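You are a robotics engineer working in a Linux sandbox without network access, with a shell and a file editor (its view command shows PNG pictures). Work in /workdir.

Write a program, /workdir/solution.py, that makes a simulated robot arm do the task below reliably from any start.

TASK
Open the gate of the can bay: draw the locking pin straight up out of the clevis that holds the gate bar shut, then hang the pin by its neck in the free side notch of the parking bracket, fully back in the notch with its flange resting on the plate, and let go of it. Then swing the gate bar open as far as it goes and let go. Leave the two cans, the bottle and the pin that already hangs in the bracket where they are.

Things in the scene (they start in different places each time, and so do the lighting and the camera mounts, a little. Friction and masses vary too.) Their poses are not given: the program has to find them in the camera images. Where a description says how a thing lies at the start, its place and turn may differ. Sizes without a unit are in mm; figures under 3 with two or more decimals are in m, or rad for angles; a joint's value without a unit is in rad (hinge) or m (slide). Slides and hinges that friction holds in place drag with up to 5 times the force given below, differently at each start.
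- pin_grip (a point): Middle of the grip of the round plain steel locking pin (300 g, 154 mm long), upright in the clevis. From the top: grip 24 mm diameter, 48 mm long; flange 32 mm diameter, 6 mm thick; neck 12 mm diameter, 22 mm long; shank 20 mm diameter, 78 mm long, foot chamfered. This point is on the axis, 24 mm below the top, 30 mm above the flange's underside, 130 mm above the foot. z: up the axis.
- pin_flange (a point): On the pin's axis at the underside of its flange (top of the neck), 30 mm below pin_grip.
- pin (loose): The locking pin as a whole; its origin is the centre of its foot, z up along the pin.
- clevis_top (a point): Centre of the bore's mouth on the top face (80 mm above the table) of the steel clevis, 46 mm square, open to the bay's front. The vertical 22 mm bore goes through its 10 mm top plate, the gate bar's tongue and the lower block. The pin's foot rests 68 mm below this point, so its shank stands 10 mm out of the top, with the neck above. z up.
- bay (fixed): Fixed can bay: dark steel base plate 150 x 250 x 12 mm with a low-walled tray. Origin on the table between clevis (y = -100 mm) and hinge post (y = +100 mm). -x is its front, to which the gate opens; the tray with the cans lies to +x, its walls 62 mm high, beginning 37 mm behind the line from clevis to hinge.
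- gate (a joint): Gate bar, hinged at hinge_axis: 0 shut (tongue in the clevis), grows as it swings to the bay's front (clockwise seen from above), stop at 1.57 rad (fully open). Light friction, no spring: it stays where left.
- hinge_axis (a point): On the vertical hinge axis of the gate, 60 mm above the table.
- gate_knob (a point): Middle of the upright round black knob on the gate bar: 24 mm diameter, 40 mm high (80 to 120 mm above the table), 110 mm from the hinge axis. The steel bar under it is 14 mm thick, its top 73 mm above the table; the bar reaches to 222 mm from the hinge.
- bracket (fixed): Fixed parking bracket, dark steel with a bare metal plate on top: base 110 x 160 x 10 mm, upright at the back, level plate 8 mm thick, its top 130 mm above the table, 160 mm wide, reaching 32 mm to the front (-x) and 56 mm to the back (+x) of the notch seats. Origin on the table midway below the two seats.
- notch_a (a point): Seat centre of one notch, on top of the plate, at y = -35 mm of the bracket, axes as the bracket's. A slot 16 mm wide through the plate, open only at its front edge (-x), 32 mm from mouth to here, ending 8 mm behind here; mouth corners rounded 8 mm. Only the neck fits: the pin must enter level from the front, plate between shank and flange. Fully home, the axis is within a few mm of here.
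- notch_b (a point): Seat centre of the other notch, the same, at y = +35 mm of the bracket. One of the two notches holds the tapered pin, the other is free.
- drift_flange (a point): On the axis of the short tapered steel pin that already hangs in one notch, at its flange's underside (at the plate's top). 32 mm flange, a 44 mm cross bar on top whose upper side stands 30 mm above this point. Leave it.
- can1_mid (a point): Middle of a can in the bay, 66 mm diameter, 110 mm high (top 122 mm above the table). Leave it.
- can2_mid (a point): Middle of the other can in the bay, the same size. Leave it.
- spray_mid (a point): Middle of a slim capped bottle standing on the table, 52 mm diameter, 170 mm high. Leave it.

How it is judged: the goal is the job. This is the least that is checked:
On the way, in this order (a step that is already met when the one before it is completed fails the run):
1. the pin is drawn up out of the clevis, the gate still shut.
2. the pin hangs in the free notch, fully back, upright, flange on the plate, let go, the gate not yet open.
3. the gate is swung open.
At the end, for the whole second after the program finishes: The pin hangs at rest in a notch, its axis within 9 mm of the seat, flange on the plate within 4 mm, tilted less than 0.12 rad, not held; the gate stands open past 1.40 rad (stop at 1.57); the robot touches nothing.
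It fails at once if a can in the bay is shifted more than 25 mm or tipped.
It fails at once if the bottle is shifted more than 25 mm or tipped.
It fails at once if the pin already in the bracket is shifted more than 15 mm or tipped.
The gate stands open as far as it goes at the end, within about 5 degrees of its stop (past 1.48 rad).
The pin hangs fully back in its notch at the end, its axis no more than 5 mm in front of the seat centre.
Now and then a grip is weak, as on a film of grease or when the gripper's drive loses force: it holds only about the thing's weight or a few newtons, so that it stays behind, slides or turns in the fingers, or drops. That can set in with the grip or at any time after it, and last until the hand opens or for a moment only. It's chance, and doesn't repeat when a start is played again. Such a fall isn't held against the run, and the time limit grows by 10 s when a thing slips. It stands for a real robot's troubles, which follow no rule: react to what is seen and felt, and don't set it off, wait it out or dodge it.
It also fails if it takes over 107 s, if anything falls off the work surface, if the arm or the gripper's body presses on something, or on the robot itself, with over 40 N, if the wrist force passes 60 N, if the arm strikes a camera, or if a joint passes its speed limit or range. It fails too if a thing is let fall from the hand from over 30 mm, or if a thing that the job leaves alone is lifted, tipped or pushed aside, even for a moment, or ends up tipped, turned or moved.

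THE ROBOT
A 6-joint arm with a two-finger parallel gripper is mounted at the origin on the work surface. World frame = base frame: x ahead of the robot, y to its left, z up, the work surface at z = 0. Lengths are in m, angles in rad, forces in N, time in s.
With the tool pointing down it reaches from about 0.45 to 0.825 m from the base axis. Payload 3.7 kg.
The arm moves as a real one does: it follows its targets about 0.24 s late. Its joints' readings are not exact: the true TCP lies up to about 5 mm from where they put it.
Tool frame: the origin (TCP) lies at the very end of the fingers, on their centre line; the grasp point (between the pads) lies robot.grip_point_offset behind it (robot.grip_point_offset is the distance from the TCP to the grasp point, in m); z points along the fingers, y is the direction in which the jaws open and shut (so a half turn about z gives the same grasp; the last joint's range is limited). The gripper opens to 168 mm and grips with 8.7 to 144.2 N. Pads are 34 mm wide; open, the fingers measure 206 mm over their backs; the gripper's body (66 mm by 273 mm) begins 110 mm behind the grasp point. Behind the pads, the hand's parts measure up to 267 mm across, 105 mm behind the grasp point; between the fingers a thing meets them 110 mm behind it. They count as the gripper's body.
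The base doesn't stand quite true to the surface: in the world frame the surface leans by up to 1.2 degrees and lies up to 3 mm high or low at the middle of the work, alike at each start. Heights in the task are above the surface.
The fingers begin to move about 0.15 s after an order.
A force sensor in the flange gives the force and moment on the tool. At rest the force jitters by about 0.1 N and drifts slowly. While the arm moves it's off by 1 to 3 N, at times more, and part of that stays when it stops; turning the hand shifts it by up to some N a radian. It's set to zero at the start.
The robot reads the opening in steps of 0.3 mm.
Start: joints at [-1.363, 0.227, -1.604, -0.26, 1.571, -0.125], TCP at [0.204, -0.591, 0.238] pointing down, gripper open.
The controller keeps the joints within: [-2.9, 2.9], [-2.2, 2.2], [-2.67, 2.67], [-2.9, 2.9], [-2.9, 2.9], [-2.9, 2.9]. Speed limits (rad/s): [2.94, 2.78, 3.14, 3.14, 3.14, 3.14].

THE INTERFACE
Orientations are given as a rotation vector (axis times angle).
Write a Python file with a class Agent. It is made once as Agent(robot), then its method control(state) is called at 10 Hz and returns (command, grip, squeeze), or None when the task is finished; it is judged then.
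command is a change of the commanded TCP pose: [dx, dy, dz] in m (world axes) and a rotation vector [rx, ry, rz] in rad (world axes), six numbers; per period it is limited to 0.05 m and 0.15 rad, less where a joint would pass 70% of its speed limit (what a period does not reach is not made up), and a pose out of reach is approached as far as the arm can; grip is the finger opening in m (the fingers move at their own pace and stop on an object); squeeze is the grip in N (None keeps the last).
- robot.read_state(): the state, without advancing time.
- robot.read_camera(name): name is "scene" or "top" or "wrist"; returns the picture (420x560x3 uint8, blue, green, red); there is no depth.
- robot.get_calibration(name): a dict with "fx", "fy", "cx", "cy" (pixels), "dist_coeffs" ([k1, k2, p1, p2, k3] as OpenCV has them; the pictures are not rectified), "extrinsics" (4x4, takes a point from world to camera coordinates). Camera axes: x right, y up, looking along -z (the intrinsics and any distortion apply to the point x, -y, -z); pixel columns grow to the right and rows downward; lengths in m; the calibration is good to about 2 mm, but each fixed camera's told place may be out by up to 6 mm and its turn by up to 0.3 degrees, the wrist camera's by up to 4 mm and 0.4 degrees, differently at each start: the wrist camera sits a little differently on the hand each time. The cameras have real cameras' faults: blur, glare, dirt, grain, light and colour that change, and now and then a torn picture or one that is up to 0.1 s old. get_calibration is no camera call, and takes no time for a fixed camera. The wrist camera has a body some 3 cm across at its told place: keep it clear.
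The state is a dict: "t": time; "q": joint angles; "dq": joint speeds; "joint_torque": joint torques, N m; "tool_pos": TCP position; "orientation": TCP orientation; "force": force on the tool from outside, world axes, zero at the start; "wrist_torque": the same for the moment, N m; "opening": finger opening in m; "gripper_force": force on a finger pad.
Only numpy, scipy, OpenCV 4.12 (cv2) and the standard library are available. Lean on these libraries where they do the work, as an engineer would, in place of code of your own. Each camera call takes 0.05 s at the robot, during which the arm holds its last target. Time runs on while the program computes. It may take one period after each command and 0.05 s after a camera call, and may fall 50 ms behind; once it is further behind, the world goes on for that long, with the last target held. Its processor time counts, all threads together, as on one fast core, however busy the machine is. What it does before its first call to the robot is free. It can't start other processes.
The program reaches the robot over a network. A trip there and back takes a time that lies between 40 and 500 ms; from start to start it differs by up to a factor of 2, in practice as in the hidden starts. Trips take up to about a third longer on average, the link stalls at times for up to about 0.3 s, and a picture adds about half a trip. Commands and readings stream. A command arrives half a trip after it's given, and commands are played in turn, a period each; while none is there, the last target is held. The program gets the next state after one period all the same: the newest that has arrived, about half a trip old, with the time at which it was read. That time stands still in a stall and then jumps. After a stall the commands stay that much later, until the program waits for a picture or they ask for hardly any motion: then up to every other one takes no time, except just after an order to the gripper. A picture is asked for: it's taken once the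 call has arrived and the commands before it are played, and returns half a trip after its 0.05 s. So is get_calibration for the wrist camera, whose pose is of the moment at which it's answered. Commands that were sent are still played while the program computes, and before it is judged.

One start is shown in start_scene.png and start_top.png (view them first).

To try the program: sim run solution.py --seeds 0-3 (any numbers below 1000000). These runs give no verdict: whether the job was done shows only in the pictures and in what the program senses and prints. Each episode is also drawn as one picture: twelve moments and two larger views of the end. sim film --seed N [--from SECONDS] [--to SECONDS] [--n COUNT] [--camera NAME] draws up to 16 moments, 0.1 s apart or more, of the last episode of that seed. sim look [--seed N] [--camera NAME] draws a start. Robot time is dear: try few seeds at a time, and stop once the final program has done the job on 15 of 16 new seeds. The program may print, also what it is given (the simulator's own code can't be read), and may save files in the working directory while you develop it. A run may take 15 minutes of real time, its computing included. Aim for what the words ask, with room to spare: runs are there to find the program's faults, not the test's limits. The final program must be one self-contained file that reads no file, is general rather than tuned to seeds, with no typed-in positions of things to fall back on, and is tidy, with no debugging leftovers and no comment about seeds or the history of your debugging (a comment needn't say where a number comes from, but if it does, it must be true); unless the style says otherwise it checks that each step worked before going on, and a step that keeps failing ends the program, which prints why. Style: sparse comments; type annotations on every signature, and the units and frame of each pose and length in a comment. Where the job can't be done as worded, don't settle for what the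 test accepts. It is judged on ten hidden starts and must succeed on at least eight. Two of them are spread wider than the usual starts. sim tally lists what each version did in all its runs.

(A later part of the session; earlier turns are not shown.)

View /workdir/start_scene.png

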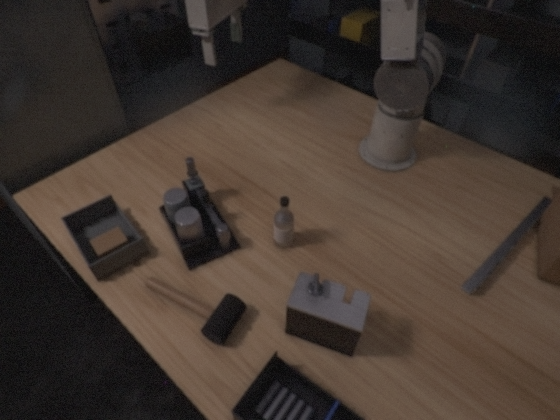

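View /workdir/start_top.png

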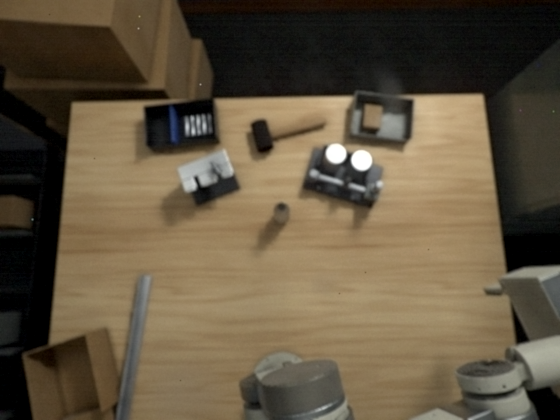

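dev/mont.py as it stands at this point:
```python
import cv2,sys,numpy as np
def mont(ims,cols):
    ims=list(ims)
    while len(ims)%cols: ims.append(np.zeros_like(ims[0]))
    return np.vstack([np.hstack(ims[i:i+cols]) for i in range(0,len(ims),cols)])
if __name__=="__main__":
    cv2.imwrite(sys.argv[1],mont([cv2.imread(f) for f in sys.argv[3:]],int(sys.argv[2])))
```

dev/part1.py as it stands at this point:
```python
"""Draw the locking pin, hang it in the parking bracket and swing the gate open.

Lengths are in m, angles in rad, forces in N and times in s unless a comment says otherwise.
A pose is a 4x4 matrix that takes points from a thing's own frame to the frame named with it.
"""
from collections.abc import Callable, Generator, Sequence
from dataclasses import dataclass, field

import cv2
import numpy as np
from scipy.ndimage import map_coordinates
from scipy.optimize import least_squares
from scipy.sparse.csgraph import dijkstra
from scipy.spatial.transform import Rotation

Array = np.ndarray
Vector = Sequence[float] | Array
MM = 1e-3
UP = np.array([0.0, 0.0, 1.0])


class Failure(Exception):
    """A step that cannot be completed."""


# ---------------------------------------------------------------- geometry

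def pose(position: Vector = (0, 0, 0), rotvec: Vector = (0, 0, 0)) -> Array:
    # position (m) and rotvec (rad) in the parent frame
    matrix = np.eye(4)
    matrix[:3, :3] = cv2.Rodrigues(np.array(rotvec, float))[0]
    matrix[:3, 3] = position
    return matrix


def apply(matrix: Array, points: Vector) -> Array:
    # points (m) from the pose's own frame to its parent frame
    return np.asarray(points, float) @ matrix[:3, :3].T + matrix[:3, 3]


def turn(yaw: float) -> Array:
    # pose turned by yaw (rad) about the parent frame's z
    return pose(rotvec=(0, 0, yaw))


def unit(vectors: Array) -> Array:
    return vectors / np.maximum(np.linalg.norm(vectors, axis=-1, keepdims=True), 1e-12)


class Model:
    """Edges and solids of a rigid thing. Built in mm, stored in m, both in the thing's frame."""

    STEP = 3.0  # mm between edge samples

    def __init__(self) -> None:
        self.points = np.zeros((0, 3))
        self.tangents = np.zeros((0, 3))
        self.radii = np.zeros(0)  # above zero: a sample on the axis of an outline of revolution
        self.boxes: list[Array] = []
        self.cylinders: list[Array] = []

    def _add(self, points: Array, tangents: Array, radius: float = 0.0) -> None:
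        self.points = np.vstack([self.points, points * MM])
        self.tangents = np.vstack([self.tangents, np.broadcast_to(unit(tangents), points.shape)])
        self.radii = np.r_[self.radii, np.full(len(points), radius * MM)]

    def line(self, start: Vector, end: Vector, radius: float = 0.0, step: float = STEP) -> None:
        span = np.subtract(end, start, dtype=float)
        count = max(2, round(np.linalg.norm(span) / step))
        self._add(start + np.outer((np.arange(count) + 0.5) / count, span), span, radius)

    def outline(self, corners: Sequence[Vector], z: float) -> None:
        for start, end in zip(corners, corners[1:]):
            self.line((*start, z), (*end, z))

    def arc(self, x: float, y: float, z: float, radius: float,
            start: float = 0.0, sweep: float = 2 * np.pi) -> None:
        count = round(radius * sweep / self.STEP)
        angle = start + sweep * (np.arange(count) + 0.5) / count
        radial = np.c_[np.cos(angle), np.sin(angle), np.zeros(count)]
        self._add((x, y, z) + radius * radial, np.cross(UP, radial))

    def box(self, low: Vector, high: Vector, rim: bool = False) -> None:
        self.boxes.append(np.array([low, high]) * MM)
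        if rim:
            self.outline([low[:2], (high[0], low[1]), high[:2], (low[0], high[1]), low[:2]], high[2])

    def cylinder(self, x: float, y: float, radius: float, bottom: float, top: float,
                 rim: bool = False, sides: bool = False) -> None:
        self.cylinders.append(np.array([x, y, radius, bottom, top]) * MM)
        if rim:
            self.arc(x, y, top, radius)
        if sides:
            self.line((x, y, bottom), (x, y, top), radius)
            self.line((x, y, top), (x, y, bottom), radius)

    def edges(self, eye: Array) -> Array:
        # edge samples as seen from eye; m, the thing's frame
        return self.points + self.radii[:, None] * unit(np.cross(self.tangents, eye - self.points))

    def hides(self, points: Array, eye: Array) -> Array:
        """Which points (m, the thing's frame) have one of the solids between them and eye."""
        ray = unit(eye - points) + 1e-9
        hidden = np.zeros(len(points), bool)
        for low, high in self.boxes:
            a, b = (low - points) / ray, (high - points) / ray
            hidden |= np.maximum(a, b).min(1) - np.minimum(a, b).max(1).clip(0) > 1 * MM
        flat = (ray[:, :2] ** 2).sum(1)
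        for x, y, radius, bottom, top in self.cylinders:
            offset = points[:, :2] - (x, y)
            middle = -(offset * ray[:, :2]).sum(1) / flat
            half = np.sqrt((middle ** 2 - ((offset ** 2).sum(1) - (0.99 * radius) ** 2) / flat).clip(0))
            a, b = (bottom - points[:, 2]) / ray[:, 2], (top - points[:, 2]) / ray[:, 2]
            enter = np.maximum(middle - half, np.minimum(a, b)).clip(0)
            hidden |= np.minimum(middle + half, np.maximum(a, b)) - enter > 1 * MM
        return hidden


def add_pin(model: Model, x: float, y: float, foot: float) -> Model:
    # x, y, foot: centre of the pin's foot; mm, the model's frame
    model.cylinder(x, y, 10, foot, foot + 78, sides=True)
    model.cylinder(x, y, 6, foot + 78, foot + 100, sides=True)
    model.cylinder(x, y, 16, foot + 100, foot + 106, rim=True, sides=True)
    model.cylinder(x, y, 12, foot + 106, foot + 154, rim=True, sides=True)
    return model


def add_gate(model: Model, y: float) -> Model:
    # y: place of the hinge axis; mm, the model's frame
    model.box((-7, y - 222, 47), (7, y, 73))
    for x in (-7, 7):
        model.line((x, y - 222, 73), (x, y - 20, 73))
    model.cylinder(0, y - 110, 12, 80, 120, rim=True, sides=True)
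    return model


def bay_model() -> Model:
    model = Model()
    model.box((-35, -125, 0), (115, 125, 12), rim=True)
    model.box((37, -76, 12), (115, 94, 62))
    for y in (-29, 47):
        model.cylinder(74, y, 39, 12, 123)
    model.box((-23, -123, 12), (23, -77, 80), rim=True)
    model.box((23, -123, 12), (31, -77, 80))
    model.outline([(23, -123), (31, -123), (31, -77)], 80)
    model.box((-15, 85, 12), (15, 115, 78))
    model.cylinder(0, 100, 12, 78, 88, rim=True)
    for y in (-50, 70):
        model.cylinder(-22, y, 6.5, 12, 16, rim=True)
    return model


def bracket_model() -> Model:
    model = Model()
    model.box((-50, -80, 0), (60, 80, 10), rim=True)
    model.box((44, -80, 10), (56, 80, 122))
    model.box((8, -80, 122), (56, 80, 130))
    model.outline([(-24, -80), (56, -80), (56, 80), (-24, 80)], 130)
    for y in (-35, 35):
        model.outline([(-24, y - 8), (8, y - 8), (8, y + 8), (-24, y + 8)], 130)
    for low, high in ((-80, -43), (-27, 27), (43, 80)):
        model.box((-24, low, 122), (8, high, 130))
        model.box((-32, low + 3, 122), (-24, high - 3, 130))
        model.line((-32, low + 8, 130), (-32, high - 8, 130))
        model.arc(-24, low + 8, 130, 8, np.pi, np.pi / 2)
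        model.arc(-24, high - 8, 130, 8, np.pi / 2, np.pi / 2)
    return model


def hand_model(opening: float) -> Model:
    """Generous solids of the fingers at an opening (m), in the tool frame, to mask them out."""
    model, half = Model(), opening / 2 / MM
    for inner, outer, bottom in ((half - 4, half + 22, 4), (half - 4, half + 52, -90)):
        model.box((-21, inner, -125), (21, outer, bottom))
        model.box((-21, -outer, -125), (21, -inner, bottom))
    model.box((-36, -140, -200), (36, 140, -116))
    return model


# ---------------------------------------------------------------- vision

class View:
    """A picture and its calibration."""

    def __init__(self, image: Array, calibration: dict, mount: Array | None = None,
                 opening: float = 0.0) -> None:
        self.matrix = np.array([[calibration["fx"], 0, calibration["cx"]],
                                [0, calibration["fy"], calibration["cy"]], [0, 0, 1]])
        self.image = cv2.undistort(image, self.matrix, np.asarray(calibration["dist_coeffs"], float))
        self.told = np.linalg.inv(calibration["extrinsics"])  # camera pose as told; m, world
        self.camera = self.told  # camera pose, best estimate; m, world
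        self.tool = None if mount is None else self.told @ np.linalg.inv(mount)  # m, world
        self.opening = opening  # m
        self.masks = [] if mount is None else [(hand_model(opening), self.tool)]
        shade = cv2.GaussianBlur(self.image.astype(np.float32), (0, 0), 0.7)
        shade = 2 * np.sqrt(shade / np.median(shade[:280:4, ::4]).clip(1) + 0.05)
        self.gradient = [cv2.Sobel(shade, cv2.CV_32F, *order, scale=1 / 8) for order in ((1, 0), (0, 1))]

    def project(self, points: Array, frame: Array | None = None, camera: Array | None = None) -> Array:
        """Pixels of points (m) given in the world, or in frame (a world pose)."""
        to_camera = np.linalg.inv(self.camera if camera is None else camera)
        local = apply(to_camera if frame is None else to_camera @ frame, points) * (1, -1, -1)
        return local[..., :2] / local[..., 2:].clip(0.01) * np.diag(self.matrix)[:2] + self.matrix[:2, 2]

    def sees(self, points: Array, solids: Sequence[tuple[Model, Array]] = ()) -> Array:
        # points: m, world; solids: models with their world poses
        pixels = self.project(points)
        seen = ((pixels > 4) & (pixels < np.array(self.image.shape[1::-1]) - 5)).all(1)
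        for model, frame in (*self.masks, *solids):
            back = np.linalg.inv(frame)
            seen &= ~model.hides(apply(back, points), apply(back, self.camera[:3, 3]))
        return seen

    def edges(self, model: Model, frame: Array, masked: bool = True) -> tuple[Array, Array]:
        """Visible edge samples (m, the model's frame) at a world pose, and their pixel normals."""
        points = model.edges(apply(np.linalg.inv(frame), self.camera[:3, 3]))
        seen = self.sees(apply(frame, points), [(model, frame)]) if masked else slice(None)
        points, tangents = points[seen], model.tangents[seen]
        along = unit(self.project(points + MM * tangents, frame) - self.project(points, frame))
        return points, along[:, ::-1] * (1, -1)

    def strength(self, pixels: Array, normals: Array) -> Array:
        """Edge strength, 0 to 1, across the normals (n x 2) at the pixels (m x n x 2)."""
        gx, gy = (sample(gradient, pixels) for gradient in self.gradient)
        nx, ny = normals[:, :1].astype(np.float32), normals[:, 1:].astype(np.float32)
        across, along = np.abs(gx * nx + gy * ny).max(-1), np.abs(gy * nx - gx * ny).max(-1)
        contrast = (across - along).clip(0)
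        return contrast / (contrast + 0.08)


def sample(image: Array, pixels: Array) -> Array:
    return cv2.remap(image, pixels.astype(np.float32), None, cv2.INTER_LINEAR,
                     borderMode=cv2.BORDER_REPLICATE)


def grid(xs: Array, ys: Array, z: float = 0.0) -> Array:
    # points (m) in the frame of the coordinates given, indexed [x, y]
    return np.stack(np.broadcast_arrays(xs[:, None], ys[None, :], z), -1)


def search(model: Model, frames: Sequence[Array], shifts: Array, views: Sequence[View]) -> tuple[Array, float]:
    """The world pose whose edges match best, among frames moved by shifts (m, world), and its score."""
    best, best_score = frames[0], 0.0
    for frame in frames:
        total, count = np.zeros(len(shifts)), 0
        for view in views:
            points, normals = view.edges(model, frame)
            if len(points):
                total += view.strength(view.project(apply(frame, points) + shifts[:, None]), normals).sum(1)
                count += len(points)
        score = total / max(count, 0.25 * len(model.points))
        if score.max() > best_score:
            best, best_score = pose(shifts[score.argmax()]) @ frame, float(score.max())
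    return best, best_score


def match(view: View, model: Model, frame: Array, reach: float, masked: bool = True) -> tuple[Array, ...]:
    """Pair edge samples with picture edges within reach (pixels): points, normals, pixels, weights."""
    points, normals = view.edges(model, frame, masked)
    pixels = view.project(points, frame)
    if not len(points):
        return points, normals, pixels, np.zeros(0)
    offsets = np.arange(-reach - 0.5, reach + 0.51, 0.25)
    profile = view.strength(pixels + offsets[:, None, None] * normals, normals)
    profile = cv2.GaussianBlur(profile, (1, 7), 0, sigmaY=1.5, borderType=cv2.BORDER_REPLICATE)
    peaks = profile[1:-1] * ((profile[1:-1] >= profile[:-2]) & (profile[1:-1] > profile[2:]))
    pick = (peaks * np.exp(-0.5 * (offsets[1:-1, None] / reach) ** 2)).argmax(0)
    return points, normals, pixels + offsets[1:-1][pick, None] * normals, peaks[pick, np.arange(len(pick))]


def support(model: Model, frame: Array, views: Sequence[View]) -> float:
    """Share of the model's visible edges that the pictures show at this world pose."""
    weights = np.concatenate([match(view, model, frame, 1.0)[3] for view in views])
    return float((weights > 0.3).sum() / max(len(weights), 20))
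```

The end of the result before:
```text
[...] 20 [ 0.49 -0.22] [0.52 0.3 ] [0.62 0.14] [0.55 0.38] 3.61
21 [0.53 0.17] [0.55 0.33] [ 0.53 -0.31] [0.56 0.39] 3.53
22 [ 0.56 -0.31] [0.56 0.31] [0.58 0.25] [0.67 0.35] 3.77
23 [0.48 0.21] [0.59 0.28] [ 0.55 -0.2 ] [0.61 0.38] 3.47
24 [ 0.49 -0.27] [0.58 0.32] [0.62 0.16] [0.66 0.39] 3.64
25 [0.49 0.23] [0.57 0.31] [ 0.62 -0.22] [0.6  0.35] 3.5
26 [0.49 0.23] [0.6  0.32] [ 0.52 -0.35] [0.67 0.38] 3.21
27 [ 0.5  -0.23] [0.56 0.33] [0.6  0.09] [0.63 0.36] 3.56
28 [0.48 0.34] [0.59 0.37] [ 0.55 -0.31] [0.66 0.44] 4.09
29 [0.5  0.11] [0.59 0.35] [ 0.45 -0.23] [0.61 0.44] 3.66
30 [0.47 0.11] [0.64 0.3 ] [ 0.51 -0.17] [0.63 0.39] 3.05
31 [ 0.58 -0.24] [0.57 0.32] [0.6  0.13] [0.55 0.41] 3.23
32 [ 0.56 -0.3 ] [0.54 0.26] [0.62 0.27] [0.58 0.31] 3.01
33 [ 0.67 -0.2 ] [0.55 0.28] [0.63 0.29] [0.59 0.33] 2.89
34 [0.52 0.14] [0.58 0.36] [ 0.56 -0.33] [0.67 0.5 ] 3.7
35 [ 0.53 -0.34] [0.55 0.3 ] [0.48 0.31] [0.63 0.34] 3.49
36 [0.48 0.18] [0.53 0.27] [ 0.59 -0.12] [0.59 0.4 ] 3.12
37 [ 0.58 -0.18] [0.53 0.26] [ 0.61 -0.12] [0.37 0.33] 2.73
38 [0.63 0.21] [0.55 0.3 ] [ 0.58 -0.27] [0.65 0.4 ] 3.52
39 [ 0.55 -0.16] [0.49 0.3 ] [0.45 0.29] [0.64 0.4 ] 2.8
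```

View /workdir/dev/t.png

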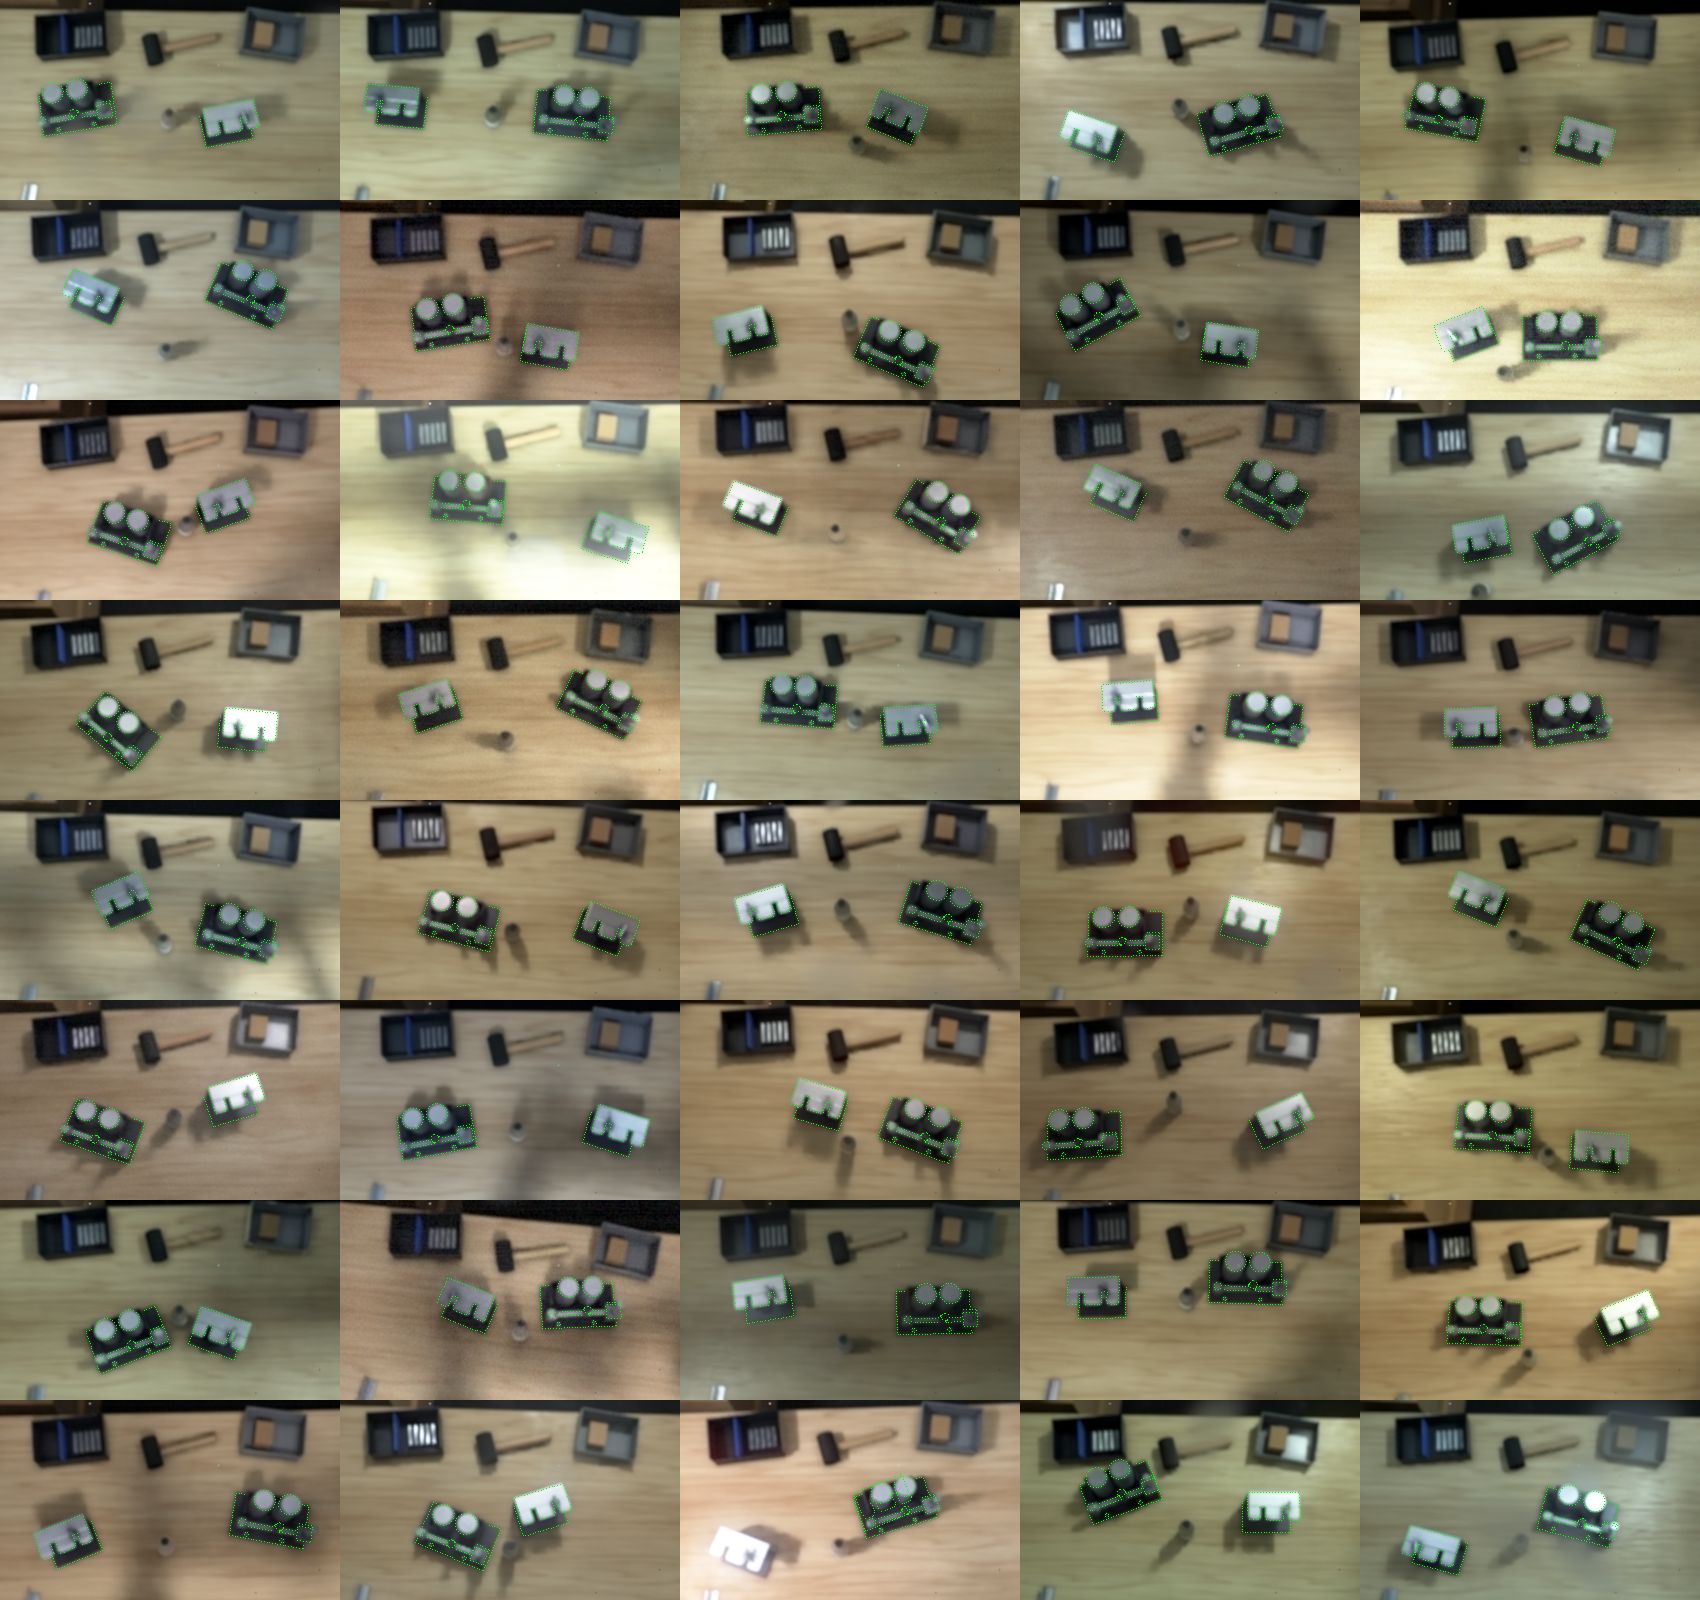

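```bash
cd /workdir/dev; python3 - <<'E'
s=open('part1.py').read()
s=s[:s.index("# ---------------------------------------------------------------- vision")]
s+='''def finger_model(opening: float) -> Model:
    """Outline of the fingers at an opening (m) as the wrist camera sees it, in the tool frame."""
    model, half = Model(), np.array([0, opening / 2 / MM, 0])
    for start, end in FINGER_LINES:
        for side in (-1, 1):
            ends = (half + (start, end)) * (1, side, 1)
            model.line(*ends, step=np.linalg.norm(ends[1] - ends[0]) / 8)
    return model


def bottle_model() -> Model:
    model = Model()
    model.cylinder(0, 0, 26, 0, 100, sides=True)
    model.arc(0, 0, 1, 26)
    model.cylinder(0, 0, 11, 154, 170, rim=True, sides=True)
    model.arc(0, 0, 170, 11, 0.1)
    return model


def notch_models() -> tuple[Model, Model]:
    """The end of an empty slot, and the rim of a flange that covers it, about the seat centre."""
    empty, taken = Model(), Model()
    empty.outline([(-10, -8), (8, -8), (8, 8), (-10, 8)], 0)
    taken.arc(0, 0, 5, 16)
    return empty, taken


# mm, tool frame, y counted from the pad's face
FINGER_LINES = (((16, 11, 0), (16, 18, 0)), ((16, 1, -2), (16, 8, -2)), ((16, 19, 0), (16, 21, -60)),
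                ((12, 0, -2), (0, 6, -2)), ((0, 6, -2), (-12, 0, -2)), ((-16, 0, -4), (-16, 0, -45)))
PIN = add_pin(Model(), 0, 0, 0)
GATE = add_gate(Model(), 0)
BAY = bay_model()
SHUT_BAY = add_gate(bay_model(), 100)
LOCKED_BAY = add_pin(add_gate(bay_model(), 100), 0, -100, 12)
BRACKET = bracket_model()
BOTTLE = bottle_model()


# ---------------------------------------------------------------- vision

class View:
    """A rectified picture and the camera that took it."""

    def __init__(self, image: Array, calibration: dict, camera: Array) -> None:
        matrix = np.array([[calibration["fx"], 0, calibration["cx"]],
                           [0, calibration["fy"], calibration["cy"]], [0, 0, 1]])
        self.image = cv2.undistort(image, matrix, np.asarray(calibration["dist_coeffs"], float))
        self.lens = matrix * (1, -1, -1)
        self.camera = camera  # pose; m, world
        self.masks: list[tuple[Model, Array]] = []  # solids in the way, with their poses; m, world
        self.gradient = self.differentiate(0.7)

    def differentiate(self, blur: float) -> list[Array]:
        # blur: pixels
        shade = cv2.GaussianBlur(self.image.astype(np.float32), (0, 0), blur)
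        shade = 2 * np.sqrt(shade / np.median(shade[:280:4, ::4]).clip(1) + 0.05)
        gx, gy = (cv2.Sobel(shade, cv2.CV_32F, *order, scale=1 / 8) for order in ((1, 0), (0, 1)))
        return [cv2.merge(pair) for pair in zip(cv2.split(gx), cv2.split(gy))]

    def rays(self, points: Array) -> Array:
        # homogeneous pixels of points; m, world
        return (points - self.camera[:3, 3]) @ (self.camera[:3, :3] @ self.lens.T)

    def project(self, points: Array) -> Array:
        # pixels of points; m, world
        rays = self.rays(points)
        return rays[..., :2] / rays[..., 2:].clip(0.01)

    def edges(self, model: Model, frame: Array) -> tuple[Array, Array]:
        """Visible edge samples (m, the model's frame) at a world pose, and their pixel normals."""
        eye = self.camera[:3, 3]
        points = model.edges(apply(np.linalg.inv(frame), eye))
        world = apply(frame, points)
        pixels = self.project(world)
        seen = ((pixels > 4) & (pixels < np.array(self.image.shape[1::-1]) - 5)).all(1)
        for solids, place in (*self.masks, (model, frame)):
            back = np.linalg.inv(place)
            seen &= ~solids.hides(apply(back, world), apply(back, eye))
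        along = unit(self.project(apply(frame, points + MM * model.tangents)) - pixels)
        return points[seen], along[seen, ::-1] * (1, -1)

    def strength(self, pixels: Array, normals: Array) -> Array:
        """Edge strength, 0 to 1, across the normals (n x 2) at the pixels (m x n x 2)."""
        rotor = (normals[:, 0] - 1j * normals[:, 1]).astype(np.complex64)
        contrast = np.zeros(pixels.shape[:2], np.float32)
        for gradient in self.gradient:
            turned = sample(gradient, pixels).view(np.complex64)[..., 0] * rotor
            contrast = np.maximum(contrast, np.abs(turned.real) - np.abs(turned.imag))
        return contrast / (contrast + 0.08)


def sample(image: Array, pixels: Array) -> Array:
    return cv2.remap(image, np.asarray(pixels, np.float32), None, cv2.INTER_LINEAR)


def grid(xs: Vector, ys: Vector, zs: Vector = (0.0,)) -> Array:
    # all combinations as points; m, in the frame of the coordinates given
    return np.stack(np.meshgrid(xs, ys, zs, indexing="ij"), -1).reshape(-1, 3)


def span(reach: float, step: float) -> Array:
    return np.arange(-reach, reach + step / 2, step)


def search(model: Model, frames: Sequence[Array], shifts: Array, views: Sequence[View]) -> tuple[Array, float]:
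    """The world pose whose edges match best, among frames moved by shifts (m, world), and its score."""
    best, best_score = frames[0], 0.0
    for frame in frames:
        total, count = np.zeros(len(shifts)), 0
        for view in views:
            points, normals = view.edges(model, frame)
            if len(points):
                rays = view.rays(apply(frame, points)).T.astype(np.float32)
                moves = view.rays(shifts + view.camera[:3, 3]).T.astype(np.float32)
                u, v, depth = (ray + move[:, None] for ray, move in zip(rays, moves))
                total += view.strength(cv2.merge([u / depth, v / depth]), normals).sum(1)
                count += len(points)
        score = total / max(count, 0.2 * len(model.points) * len(views))
        if score.max() > best_score:
            best, best_score = pose(shifts[score.argmax()]) @ frame, float(score.max())
    return best, best_score


def candidates(model: Model, turns: Sequence[Array], spots: Array, views: Sequence[View], count: int) -> list[Array]:
    """The likeliest world poses of a thing that may stand on any of spots (m, world), best first."""
    cells = np.unique(spots // 0.2, axis=0, return_inverse=True)[1].ravel()
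    found = []
    for cell in np.unique(cells):
        middle = spots[cells == cell].mean(0)
        found.append(search(model, [pose(middle) @ each for each in turns], spots[cells == cell] - middle, views))
    return [frame for frame, _ in sorted(found, key=lambda entry: -entry[1])[:count]]


def match(view: View, model: Model, frame: Array, reach: float) -> tuple[Array, ...]:
    """Pair edge samples at a world pose with picture edges within reach (pixels)."""
    points, normals = view.edges(model, frame)
    pixels = view.project(apply(frame, points))
    if not len(points):
        return points, normals, pixels, np.zeros(0)
    offsets = span(reach + 0.5, 0.25)
    profile = view.strength(pixels + offsets[:, None, None] * normals, normals)
    profile = cv2.GaussianBlur(profile, (1, 7), 0, sigmaY=1.5, borderType=cv2.BORDER_REPLICATE)
    peaks = profile[1:-1] * ((profile[1:-1] >= profile[:-2]) & (profile[1:-1] > profile[2:]))
    pick = (peaks * np.exp(-0.5 * (offsets[1:-1, None] / reach) ** 2)).argmax(0)
    return points, normals, pixels + offsets[1:-1][pick, None] * normals, peaks[pick, np.arange(len(pick))]


def refine(model: Model, guess: Array, views: Sequence[View], spread: Vector) -> tuple[Array, float]:
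    """Fit a world pose to the edges; also gives the share of edges that the pictures bear out."""
    # spread: how far guess may be off along (m) and about (rad) its own axes

    def placed(x: Array) -> Array:
        return guess @ pose(*np.split(x * spread, 2))

    def residuals(x: Array) -> Array:
        frame = placed(x)
        errors = np.concatenate([((view.project(apply(frame, points)) - pixels) * normals).sum(1) * weights
                                 for view, (points, normals, pixels, weights) in zip(views, matches)])
        return np.r_[0.5 * np.sign(errors) * np.sqrt(np.log1p((errors / 0.4) ** 2)), x]

    offset = np.zeros(6)
    for reach in (4.0, 2.5, 1.5, 1.5):
        matches = [match(view, model, placed(offset), reach) for view in views]
        offset = least_squares(residuals, offset, method="lm", ftol=1e-4).x
    found = np.concatenate([match(view, model, placed(offset), 1.0)[3] for view in views])
    return placed(offset), float((found > 0.25).sum() / max(len(found), 20))


def free_notch(bracket: Array, view: View) -> float:
    """y (m, bracket frame) of the notch that looks empty; bracket is a world pose."""
    empty, taken = notch_models()

    def emptiness(y: float) -> float:
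        seat = [bracket @ pose((0, y, PLATE_TOP))]
        return (search(empty, seat, grid(span(MM, MM), span(MM, MM)), [view])[1]
                - search(taken, seat, grid(span(4 * MM, MM), span(4 * MM, MM)), [view])[1])

    return max((-NOTCH_Y, NOTCH_Y), key=emptiness)


def box_distance(points: Array, frame: Array, box: Array) -> Array:
    # level distance (m) from points (m, world) to a box given by its corners (m) in frame (a world pose)
    local = apply(np.linalg.inv(frame), points)[..., :2]
    return np.linalg.norm(local - local.clip(box[0, :2], box[1, :2]), axis=-1)


def table_spots(step: float, inner: float, outer: float) -> Array:
    # points (m, world) ahead of the robot, step (m) apart, between two radii (m) about the base axis
    spots = grid(np.arange(0.25, outer, step), span(0.6, step))
    radius = np.linalg.norm(spots, axis=1)
    return spots[(radius > inner) & (radius < outer)]


def blurred(view: View) -> View:
    soft = copy(view)
    soft.gradient = view.differentiate(1.8)
    return soft


def find_fixture(model: Model, spots: Array, top: View, wrist: View) -> Array | None:
    """World pose of a fixture on one of spots (m, world), confirmed in the wrist picture."""
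    near = grid(span(12 * MM, 3 * MM), span(12 * MM, 3 * MM))
    for view, sweep in ((top, 0.8), (blurred(wrist), 1.6)):
        turns = [turn(yaw) for yaw in span(sweep, 0.1)]
        for guess in candidates(model.thinned(5), turns, spots, [view], 3):
            guess = search(model, [guess @ turn(yaw) for yaw in span(0.09, 0.03)], near, [wrist])[0]
            frame, share = refine(model, guess, [wrist], FIXTURE_SPREAD)
            if share > 0.6:
                return frame
    return None


def find_bottle(spots: Array, views: Sequence[View]) -> Array | None:
    """The bottle's foot (m, world), near one of spots (m, world)."""
    near = grid(span(8 * MM, 2 * MM), span(8 * MM, 2 * MM))
    guesses = candidates(BOTTLE.thinned(3), [np.eye(4)], spots, views, 5)
    frame, score = max((search(BOTTLE, [guess], near, views) for guess in guesses), key=lambda entry: entry[1])
    return frame[:3, 3] if score > 0.25 else None
'''
s=s.replace('''    def edges(self, eye: Array)''','''    def thinned(self, stride: int) -> "Model":
        thin = copy(self)
        thin.points, thin.tangents, thin.radii = (a[::stride] for a in (self.points, self.tangents, self.radii))
        return thin

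    def edges(self, eye: Array)''')
s=s.replace('''        for low, high in self.boxes:
            a, b = (low - points) / ray, (high - points) / ray
            hidden |= np.maximum(a, b).min(1) - np.minimum(a, b).max(1).clip(0) > 1 * MM
''','''        if self.boxes:
            a, b = (np.stack(self.boxes, -1)[..., None] - points.T.copy()[:, None]) / ray.T.copy()[:, None]
            hidden |= (np.maximum(a, b).min(0) - np.minimum(a, b).max(0).clip(0) > 1 * MM).any(0)
''')
s=s.replace("from dataclasses import dataclass, field","from copy import copy").replace("from scipy.ndimage import map_coordinates\n","")
s=s.replace('''UP = np.array([0.0, 0.0, 1.0])
''','''UP = np.array([0.0, 0.0, 1.0])
PERIOD = 0.1

PLATE_TOP = 0.130  # m, z in the bracket frame
NOTCH_Y = 0.035  # m, y in the bracket frame
FLANGE = 0.100  # m, z of the flange's underside in the pin frame
PIN_LENGTH = 0.154  # m
HOLD = 0.112  # m, z of the fingertips in the pin frame
PIN_SEAT = (0.0, -0.100, 0.012)  # m, the pin's foot in the bay frame
HINGE = (0.0, 0.100, 0.0)  # m, bay frame
KNOB = (0.0, -0.110, 0.090)  # m, the fingertips on the knob, gate frame
FIXTURE_SPREAD = (0.01, 0.01, 0.005, 0.01, 0.01, 0.05)  # m and rad, the fixture's frame
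''')
open('part1.py','w').write(s)
E
cat > part2.py <<'E'


# ---------------------------------------------------------------- motion

Steps = Generator[Array, None, Any]  # yields one command (m and rad, world axes) per period
DOWN = pose(rotvec=(np.pi, 0, 0))  # tool pose pointing down, in any upright frame
OVERVIEW = pose((0.47, 0.0, 0.33)) @ DOWN  # tool pose from which the arm's reach is in view; m, world


def rotation_between(start: Array, end: Array) -> Array:
    # rotation vector (rad, world axes) from one world pose to another
    return Rotation.from_matrix(end[:3, :3] @ start[:3, :3].T).as_rotvec()


def raised(frame: Array, height: float) -> Array:
    # a world pose moved up by height (m)
    return pose(height * UP) @ frame


class Arm:
    """Smooth and compliant moves, force readings and wrist pictures."""

    def __init__(self, robot: Any) -> None:
        self.robot = robot
        self.calibration = robot.get_calibration("wrist")
        self.state = robot.read_state()
        self.target = self.tool()  # commanded TCP pose; m, world
        self.mount = np.linalg.inv(self.calibration["extrinsics"] @ self.target)  # camera pose; m, tool frame
        self.grip = float(self.state["opening"])  # m
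        self.squeeze = 40.0
        self.idle = [(self.target[:3, :3], np.array(self.state["force"]))]
        self.bias = np.zeros(3)  # N, tool axes
        self.zero = np.zeros(3)  # N, world axes

    def tool(self) -> Array:
        # measured TCP pose; m, world
        return pose(self.state["tool_pos"], self.state["orientation"])

    def force(self) -> Array:
        # N, world axes, since the last tare
        return self.state["force"] - self.tool()[:3, :3] @ self.bias - self.zero

    def step(self, target: Array) -> Array:
        # target: TCP pose; m, world
        command = np.r_[target[:3, 3] - self.target[:3, 3], rotation_between(self.target, target)]
        self.target = target
        return command

    def wait(self, readings: int) -> Steps:
        """Hold still for some fresh readings; gives their mean force (N, world axes)."""
        forces = {}
        while len(forces) < readings:
            yield np.zeros(6)
            forces[self.state["t"]] = self.force()
        return np.mean(list(forces.values()), axis=0)

    def tare(self) -> Steps:
        """Zero the force with the hand empty, and learn the part of its offset that turns with the hand."""
        rotation = self.tool()[:3, :3]
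        raw = (yield from self.wait(3)) + rotation @ self.bias + self.zero
        self.idle.append((rotation, raw))
        rotations, forces = (np.array(column) for column in zip(*self.idle))
        design = np.vstack([*(rotations - rotations.mean(0)), 0.1 * np.eye(3)])
        self.bias = np.linalg.lstsq(design, np.r_[(forces - forces.mean(0)).ravel(), 0, 0, 0], rcond=None)[0]
        self.zero = raw - rotation @ self.bias

    def route(self, goals: Sequence[Array], speed: float) -> list[Array]:
        """TCP poses (m, world), a period apart, through goals with eased ends; speed in m/s."""
        frames = np.array([self.target, *goals])
        turns = Rotation.from_matrix(frames[:, :3, :3])
        lengths = np.linalg.norm(np.diff(frames[:, :3, 3], axis=0), axis=1)
        angles = (turns[1:] * turns[:-1].inv()).magnitude()
        times = np.r_[0, np.cumsum(np.maximum(lengths / speed, angles / 1.1) + 1e-6)]
        pace = np.convolve(np.ones(int(np.ceil(times[-1] / PERIOD))), np.hanning(6 if speed < 0.1 else 8)[1:-1])
        clock = (np.cumsum(pace) / pace.sum() * times[-1]).clip(0, times[-1])
        places = np.c_[tuple(np.interp(clock, times, axis) for axis in frames[:, :3, 3].T)]
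        return [pose(*each) for each in zip(places, Slerp(times, turns)(clock).as_rotvec())]

    def move(self, *goals: Array, speed: float = 0.3) -> Steps:
        # goals: TCP poses; m, world. speed: m/s
        for frame in self.route(goals, speed):
            if np.linalg.norm(self.force()) > 35:
                yield from self.retract()
                raise Failure("the hand ran into something")
            yield self.step(frame)

    def retract(self) -> Steps:
        """Take back the part of the commanded motion that the arm has not made yet."""
        for frame in self.route([self.tool()], 0.5):
            yield self.step(frame)

    def settle(self) -> Steps:
        for _ in range(25):
            yield from self.wait(1)
            error = np.linalg.norm(self.tool()[:3, 3] - self.target[:3, 3])
            if error < 1.5 * MM and np.abs(self.state["dq"]).max() < 0.02:
                return
        raise Failure("the arm does not reach its target")

    def go(self, *goals: Array, speed: float = 0.3) -> Steps:
        # goals: TCP poses; m, world. speed: m/s
        yield from self.move(*goals, speed=speed)
        yield from self.settle()

    def give(self, axes: Array, slack: float = 1.5) -> Array:
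        """One period's yield (m, world) to the force along axes (columns, world) beyond slack (N)."""
        force = axes @ (axes.T @ self.force())
        return unit(force) * np.clip(0.025 * MM * (np.linalg.norm(force) - slack), 0, 0.6 * MM)

    def close(self, squeeze: float) -> Steps:
        """Shut the fingers, yielding sideways to what they meet; gives the opening (m)."""
        self.grip, self.squeeze = 0.0, min(squeeze, 20.0)
        start, openings = self.state["opening"], {}
        while len(openings) < 25:
            yield self.step(pose(self.give(self.target[:3, :2])) @ self.target)
            openings[self.state["t"]] = self.state["opening"]
            last = list(openings.values())[-3:]
            if len(last) == 3 and np.ptp(last) < 0.5 * MM and last[-1] < start - 2 * MM:
                break
        self.squeeze = squeeze
        for _ in range(4):
            yield self.step(pose(self.give(self.target[:3, :2])) @ self.target)
        return self.state["opening"]

    def open(self, opening: float) -> Steps:
        # opening: m
        self.grip = opening
        for _ in range(25):
            yield from self.wait(1)
            if abs(self.state["opening"] - opening) < 2 * MM:
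                return
        raise Failure("the fingers do not open")

    def look(self) -> View:
        image = self.robot.read_camera("wrist")
        self.state = self.robot.read_state()
        view = View(image, self.calibration, self.tool() @ self.mount)
        view.masks.append((hand_model(self.state["opening"]), self.tool()))
        return view

    def look_from(self, name: str) -> View:
        calibration = self.robot.get_calibration(name)
        return View(self.robot.read_camera(name), calibration, np.linalg.inv(calibration["extrinsics"]))

    def calibrate(self, images: Sequence[Array]) -> bool:
        """Correct the camera mount by where the fingers, at their present opening, show in images."""
        views = [View(image, self.calibration, self.mount) for image in images]
        fingers, shifts = finger_model(self.state["opening"]), span(6 * MM, MM)
        guess = search(fingers, [np.eye(4)], grid(shifts, shifts, shifts[::2]), views)[0]
        tool, share = refine(fingers, guess, views, (0.004, 0.004, 0.004, 0, 0, 0.004))
        if share > 0.6:
            self.mount = np.linalg.inv(tool) @ self.mount
        return share > 0.6
E
cat > part3.py <<'E'


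class Agent:
    def __init__(self, robot: Any) -> None:
        self.arm = Arm(robot)
        self.steps = self.run()

    def control(self, state: dict) -> tuple[Array, float, float] | None:
        self.arm.state = state
        try:
            return next(self.steps), self.arm.grip, self.arm.squeeze
        except StopIteration:
            print("Done.")
        except Failure as failure:
            print(f"Stopped: {failure}.")
        return None

    def fix(self, model, guess, view):
        near = grid(span(8 * MM, 2 * MM), span(8 * MM, 2 * MM))
        guess = search(model, [guess], near, [view])[0]
        return refine(model, guess, [view], FIXTURE_SPREAD)[0]

    def run(self):
        arm = self.arm
        top = arm.look_from("top"); first = arm.look()
        yield from arm.go(OVERVIEW)
        yield from arm.tare()
        wide = arm.look()
        arm.calibrate([first.image, wide.image]); wide.camera = arm.tool() @ arm.mount
        spots = table_spots(0.008, 0.4, 0.83)
        bay = find_fixture(LOCKED_BAY, spots, top, wide)
        br = find_fixture(BRACKET, spots[box_distance(spots, bay, BAY.boxes[0]) > .05], top, wide)
        y = free_notch(br, wide); print(y)
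        arm.grip = .05
        grasp = pose((0, 0, HOLD)) @ DOWN
        yield from arm.go(raised(bay @ pose(PIN_SEAT) @ grasp, .075))
        v = arm.look(); bay = self.fix(LOCKED_BAY, bay, v)
        spots = table_spots(0.005, 0.3, 0.8)
        spots = spots[(box_distance(spots, bay, BAY.boxes[0]) > .02) & (box_distance(spots, br, BRACKET.boxes[0]) > .02)]
        print(find_bottle(spots, [top, wide, v]))
        arm.grip = .04
        yield from arm.go(bay @ pose(PIN_SEAT) @ grasp, speed=.09)
        yield from arm.tare()
        yield from arm.close(60)
        off = np.zeros(3)
        for f in arm.route([arm.target @ pose((0, 0, -.085))], .04):
            off += arm.give(bay[:3, :2]); yield arm.step(pose(off) @ f)
        yield from arm.settle(); yield from arm.wait(3); print('off', off)
        arm.look()
        g = br @ pose((-.07, y, .037)) @ grasp
        yield from arm.go(raised(arm.target, .11), raised(g, .17), g, speed=.2)
        v = arm.look(); v.masks.append((PIN, arm.tool() @ np.linalg.inv(grasp))); br = self.fix(BRACKET, br, v)
        yield from arm.go(br @ pose((-.045, y, .037)) @ grasp, speed=.08)
        f0 = yield from arm.wait(3)
        yield from arm.move(br @ pose((-.005, y, .037)) @ grasp, speed=.03)
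        for i in range(25):
            if (arm.force() - f0) @ br[:3, 0] < -6: break
            yield arm.step(pose(br[:3, 0] * .0005) @ arm.target)
        yield from arm.wait(12); print('back', apply(np.linalg.inv(br), arm.tool()[:3, 3]), apply(np.linalg.inv(br), arm.target[:3, 3]))
        for i in range(20): yield arm.step(pose(arm.give(br[:3, :2])) @ arm.target)
        for i in range(25):
            if (arm.force() - f0)[2] > 6: break
            yield arm.step(raised(arm.target, -.0005))
        yield from arm.wait(5); print('down', apply(np.linalg.inv(br), arm.tool()[:3, 3]), apply(np.linalg.inv(br), arm.target[:3, 3]))
        for i in range(15): yield arm.step(pose(arm.give(np.eye(3))) @ arm.target)
        yield from arm.open(.036)
        yield from arm.go(raised(arm.target, .07), speed=.09)
        arm.look()
        knob = lambda a: bay @ pose(HINGE) @ turn(-a) @ pose(KNOB) @ turn(np.pi / 2) @ DOWN
        arm.grip = .044
        yield from arm.go(raised(knob(0), .12), raised(knob(0), .06))
        bay = self.fix(SHUT_BAY, bay, arm.look())
        yield from arm.go(knob(0), speed=.09)
        yield from arm.tare()
        yield from arm.close(30)
        off = np.zeros(3)
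        for f in arm.route([knob(a) for a in np.linspace(.05, 1.5, 30)], .06):
            off += arm.give(f[:3, :1]); yield arm.step(pose(off) @ f)
        for a in np.arange(1.5, 1.62, .005):
            if abs(arm.force() @ arm.target[:3, 1]) > 12: break
            yield arm.step(pose(off) @ knob(a))
        print(a, off)
        for i in range(15): yield arm.step(pose(arm.give(np.eye(3))) @ arm.target)
        yield from arm.open(.04)
        yield from arm.go(raised(arm.target, .1), speed=.15)
        arm.look()
E
cat > wrap.py <<'E'


# ---- development wrapper
import pickle as _pk, sys as _sys, time as _tm, os as _os
np.set_printoptions(precision=4, suppress=True, linewidth=160)
_L = dict(ticks=[], fits=[], views=[], imgs=[]); _now = [0.0]
def _name(m):
    return next((k for k, v in globals().items() if v is m), 'other')
_refine = refine
def refine(model, guess, views, spread):
    f, s = _refine(model, guess, views, spread)
    _L['fits'].append((_now[0], _name(model), dict(model.__dict__), f, s, [(v.image, v.camera.copy(), v.lens, [(dict(m.__dict__), p) for m, p in v.masks]) for v in views]))
    return f, s
_vi = View.__init__
def _init(self, image, cal, cam):
    _vi(self, image, cal, cam); _L['views'].append((_now[0], self.image, cal, cam))
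View.__init__ = _init
_Agent = Agent
class Agent(_Agent):
    def control(self, state):
        if not _L['ticks']:
            self._f = 'dev/logs/%d_%d.pkl' % (_tm.time() % 1e6, _os.getpid()); print(self._f)
        _now[0] = state['t']; out = None
        try:
            out = super().control(state)
        finally:
            g, names = self.steps, []
            while g is not None and hasattr(g, 'gi_code'): names.append(g.gi_code.co_name); g = g.gi_yieldfrom
            _L['ticks'].append((state, self.arm.target.copy(), self.arm.force(), '/'.join(names[1:]), self.arm.grip))
            if out is None or len(_L['ticks']) % 100 == 0 or np.linalg.norm(self.arm.force()) > 40:
                _L['attrs'] = {k: v for k, v in self.__dict__.items() if isinstance(v, (np.ndarray, float))}
                _pk.dump(_L, open(self._f, 'wb'))
        return out
E
mkdir -p logs; cat > show.py <<'E'
import sys,pickle,glob,os
exec(open('/workdir/dev/part1.py').read())
from mont import mont
np.set_printoptions(precision=1,suppress=True,linewidth=170,floatmode='fixed')
def load(k=None):
    fs=sorted(glob.glob('/workdir/dev/logs/*.pkl'),key=os.path.getmtime)
    return pickle.load(open(fs[-1] if k in(None,'-') else [f for f in fs if k in f][0],'rb'))
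def M(d):
    m=Model();m.__dict__.update(d);return m
def V(t):
    im,cam,l,masks=t;v=View(im,dict(fx=l[0,0],fy=-l[1,1],cx=-l[0,2],cy=-l[1,2],dist_coeffs=np.zeros(5)),cam);v.masks=[(M(m),p) for m,p in masks];return v
def draw(v,m,f,box=(600,450),k=2.5):
    im=cv2.resize((255*(v.image/255)**.7).astype(np.uint8),None,fx=k,fy=k,interpolation=cv2.INTER_CUBIC)
    px=(v.project(apply(f,v.edges(m,f)[0]))+.5)*k-.5
    for x in px: cv2.circle(im,tuple(np.round(x).astype(int)),1,(0,255,0),-1)
    c=(px.min(0)+px.max(0))/2 if len(px) else (700,500)
    return cv2.getRectSubPix(im,box,(int(c[0])+.5,int(c[1])+.5))
if __name__=='__main__':
    L=load(sys.argv[2]);c=sys.argv[1]
    if c=='fits':
        ims=[]
        for t,n,m,f,s,vs in L['fits']:
            print(round(t,1),n,f[:3,3]*1e3,Rotation.from_matrix(f[:3,:3]).as_euler('zyx')*1e3,round(s,2))
            im=draw(V(vs[-1]),M(m),f);cv2.putText(im,f'{t:.1f} {n} {s:.2f}',(5,20),0,.7,(255,0,0),2);ims.append(im)
        cv2.imwrite('/workdir/dev/t.png',mont(ims[-12:],3))
    if c=='views': cv2.imwrite('/workdir/dev/s.png',mont([v[1] for v in L['views']][-12:],3))
    if c=='ticks':
        a,b=map(float,sys.argv[3:5]);k=int(sys.argv[5]) if len(sys.argv)>5 else 1
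        for st,tg,F,n,g in L['ticks'][::k]:
            if a<=st['t']<=b: print(f"{st['t']:.1f}",n,st['tool_pos']*1e3,'e',(tg[:3,3]-st['tool_pos'])*1e3,'F',F,f"o {st['opening']*1e3:.1f} {st['gripper_force']:.0f}")
E
cat part1.py part2.py part3.py wrap.py > run.py; cd ..; sim run dev/run.py --seeds 1; cd dev; python3 show.py fits -; python3 show.py views -; python3 show.py ticks - 0 100 2
```

```text
seed 1: stopped at 0.00 s: the program stopped with an error, or used up its computing time (0.0 s)
  peaks (forces smoothed over 0.04 s; joint_speed as a share of its limit): {'wrist_N': 0.0, 'joint_speed': 0.0}
  printed:
    Traceback (most recent call last):
      File "/workdir/dev/run.py", line 418, in <module>
        Steps = Generator[Array, None, Any]  # yields one command (m and rad, world axes) per period
                                       ^^^
    NameError: name 'Any' is not defined. Did you mean: 'any'?
1 run
Traceback (most recent call last):
  File "/workdir/dev/show.py", line 19, in <module>
    L=load(sys.argv[2]);c=sys.argv[1]
  File "/workdir/dev/show.py", line 7, in load
    return pickle.load(open(fs[-1] if k in(None,'-') else [f for f in fs if k in f][0],'rb'))
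                            ~~^^^^
IndexError: list index out of range
Traceback (most recent call last):
  File "/workdir/dev/show.py", line 19, in <module>
    L=load(sys.argv[2]);c=sys.argv[1]
  File "/workdir/dev/show.py", line 7, in load
    return pickle.load(open(fs[-1] if k in(None,'-') else [f for f in fs if k in f][0],'rb'))
                            ~~^^^^
IndexError: list index out of range
Traceback (most recent call last):
  File "/workdir/dev/show.py", line 19, in <module>
    L=load(sys.argv[2]);c=sys.argv[1]
  File "/workdir/dev/show.py", line 7, in load
    return pickle.load(open(fs[-1] if k in(None,'-') else [f for f in fs if k in f][0],'rb'))
                            ~~^^^^
IndexError: list index out of range
```

```bash
cd /workdir/dev; sed -i 's/^from copy import copy/from copy import copy\nfrom typing import Any/; s/import Rotation$/import Rotation, Slerp/' part1.py; head -18 part1.py | tail -12
cat > e.py <<'E'
import pickle,time
exec(open('part1.py').read()+open('part2.py').read())
np.set_printoptions(precision=4,suppress=True)
D,L=pickle.load(open('d1.pkl','rb'))
def mk(i):
    d=D[i];v=View(d[1],d[2],np.linalg.inv(d[2]['extrinsics']))
    if d[0]=='wrist': v.masks.append((hand_model(d[3]['opening']),pose(d[3]['tool_pos'],d[3]['orientation'])))
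    return v
class R:
    get_calibration=lambda s,n:D[2][2]
    read_state=lambda s:D[2][3]
a=Arm(R());m=a.mount.copy();t=time.process_time();print(a.calibrate([D[2][1],D[4][1]]),(a.mount-m)[:3,3],time.process_time()-t)
print(len(a.route([OVERVIEW],.3)))
top,w=mk(0),mk(2);spots=table_spots(.008,.4,.83)
for m in (LOCKED_BAY,BRACKET):
    t=time.process_time();f=find_fixture(m,spots,top,w);print(f,time.process_time()-t)
print(free_notch(f,mk(10)))
t=time.process_time();print(find_bottle(table_spots(.005,.3,.8),[top,w,mk(5)]),time.process_time()-t)
E
python3 e.py
```

```text
from copy import copy
from typing import Any

import cv2
import numpy as np
from scipy.optimize import least_squares
from scipy.sparse.csgraph import dijkstra
from scipy.spatial.transform import Rotation, Slerp

Array = np.ndarray
Vector = Sequence[float] | Array
MM = 1e-3
True [0.0011 0.0007 0.0014] 0.07167922000000004
10
[[ 0.9836 -0.1803 -0.0105  0.5718]
 [ 0.1803  0.9836  0.0044  0.3012]
 [ 0.0095 -0.0062  0.9999  0.0065]
 [ 0.      0.      0.      1.    ]] 0.6633707199999999
[[ 0.9791 -0.2032 -0.0118  0.549 ]
 [ 0.203   0.9791 -0.0124 -0.1956]
 [ 0.0141  0.0097  0.9999 -0.0007]
 [ 0.      0.      0.      1.    ]] 0.35747836
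0.035
[ 0.561 -0.007  0.   ] 0.11368132999999991
```

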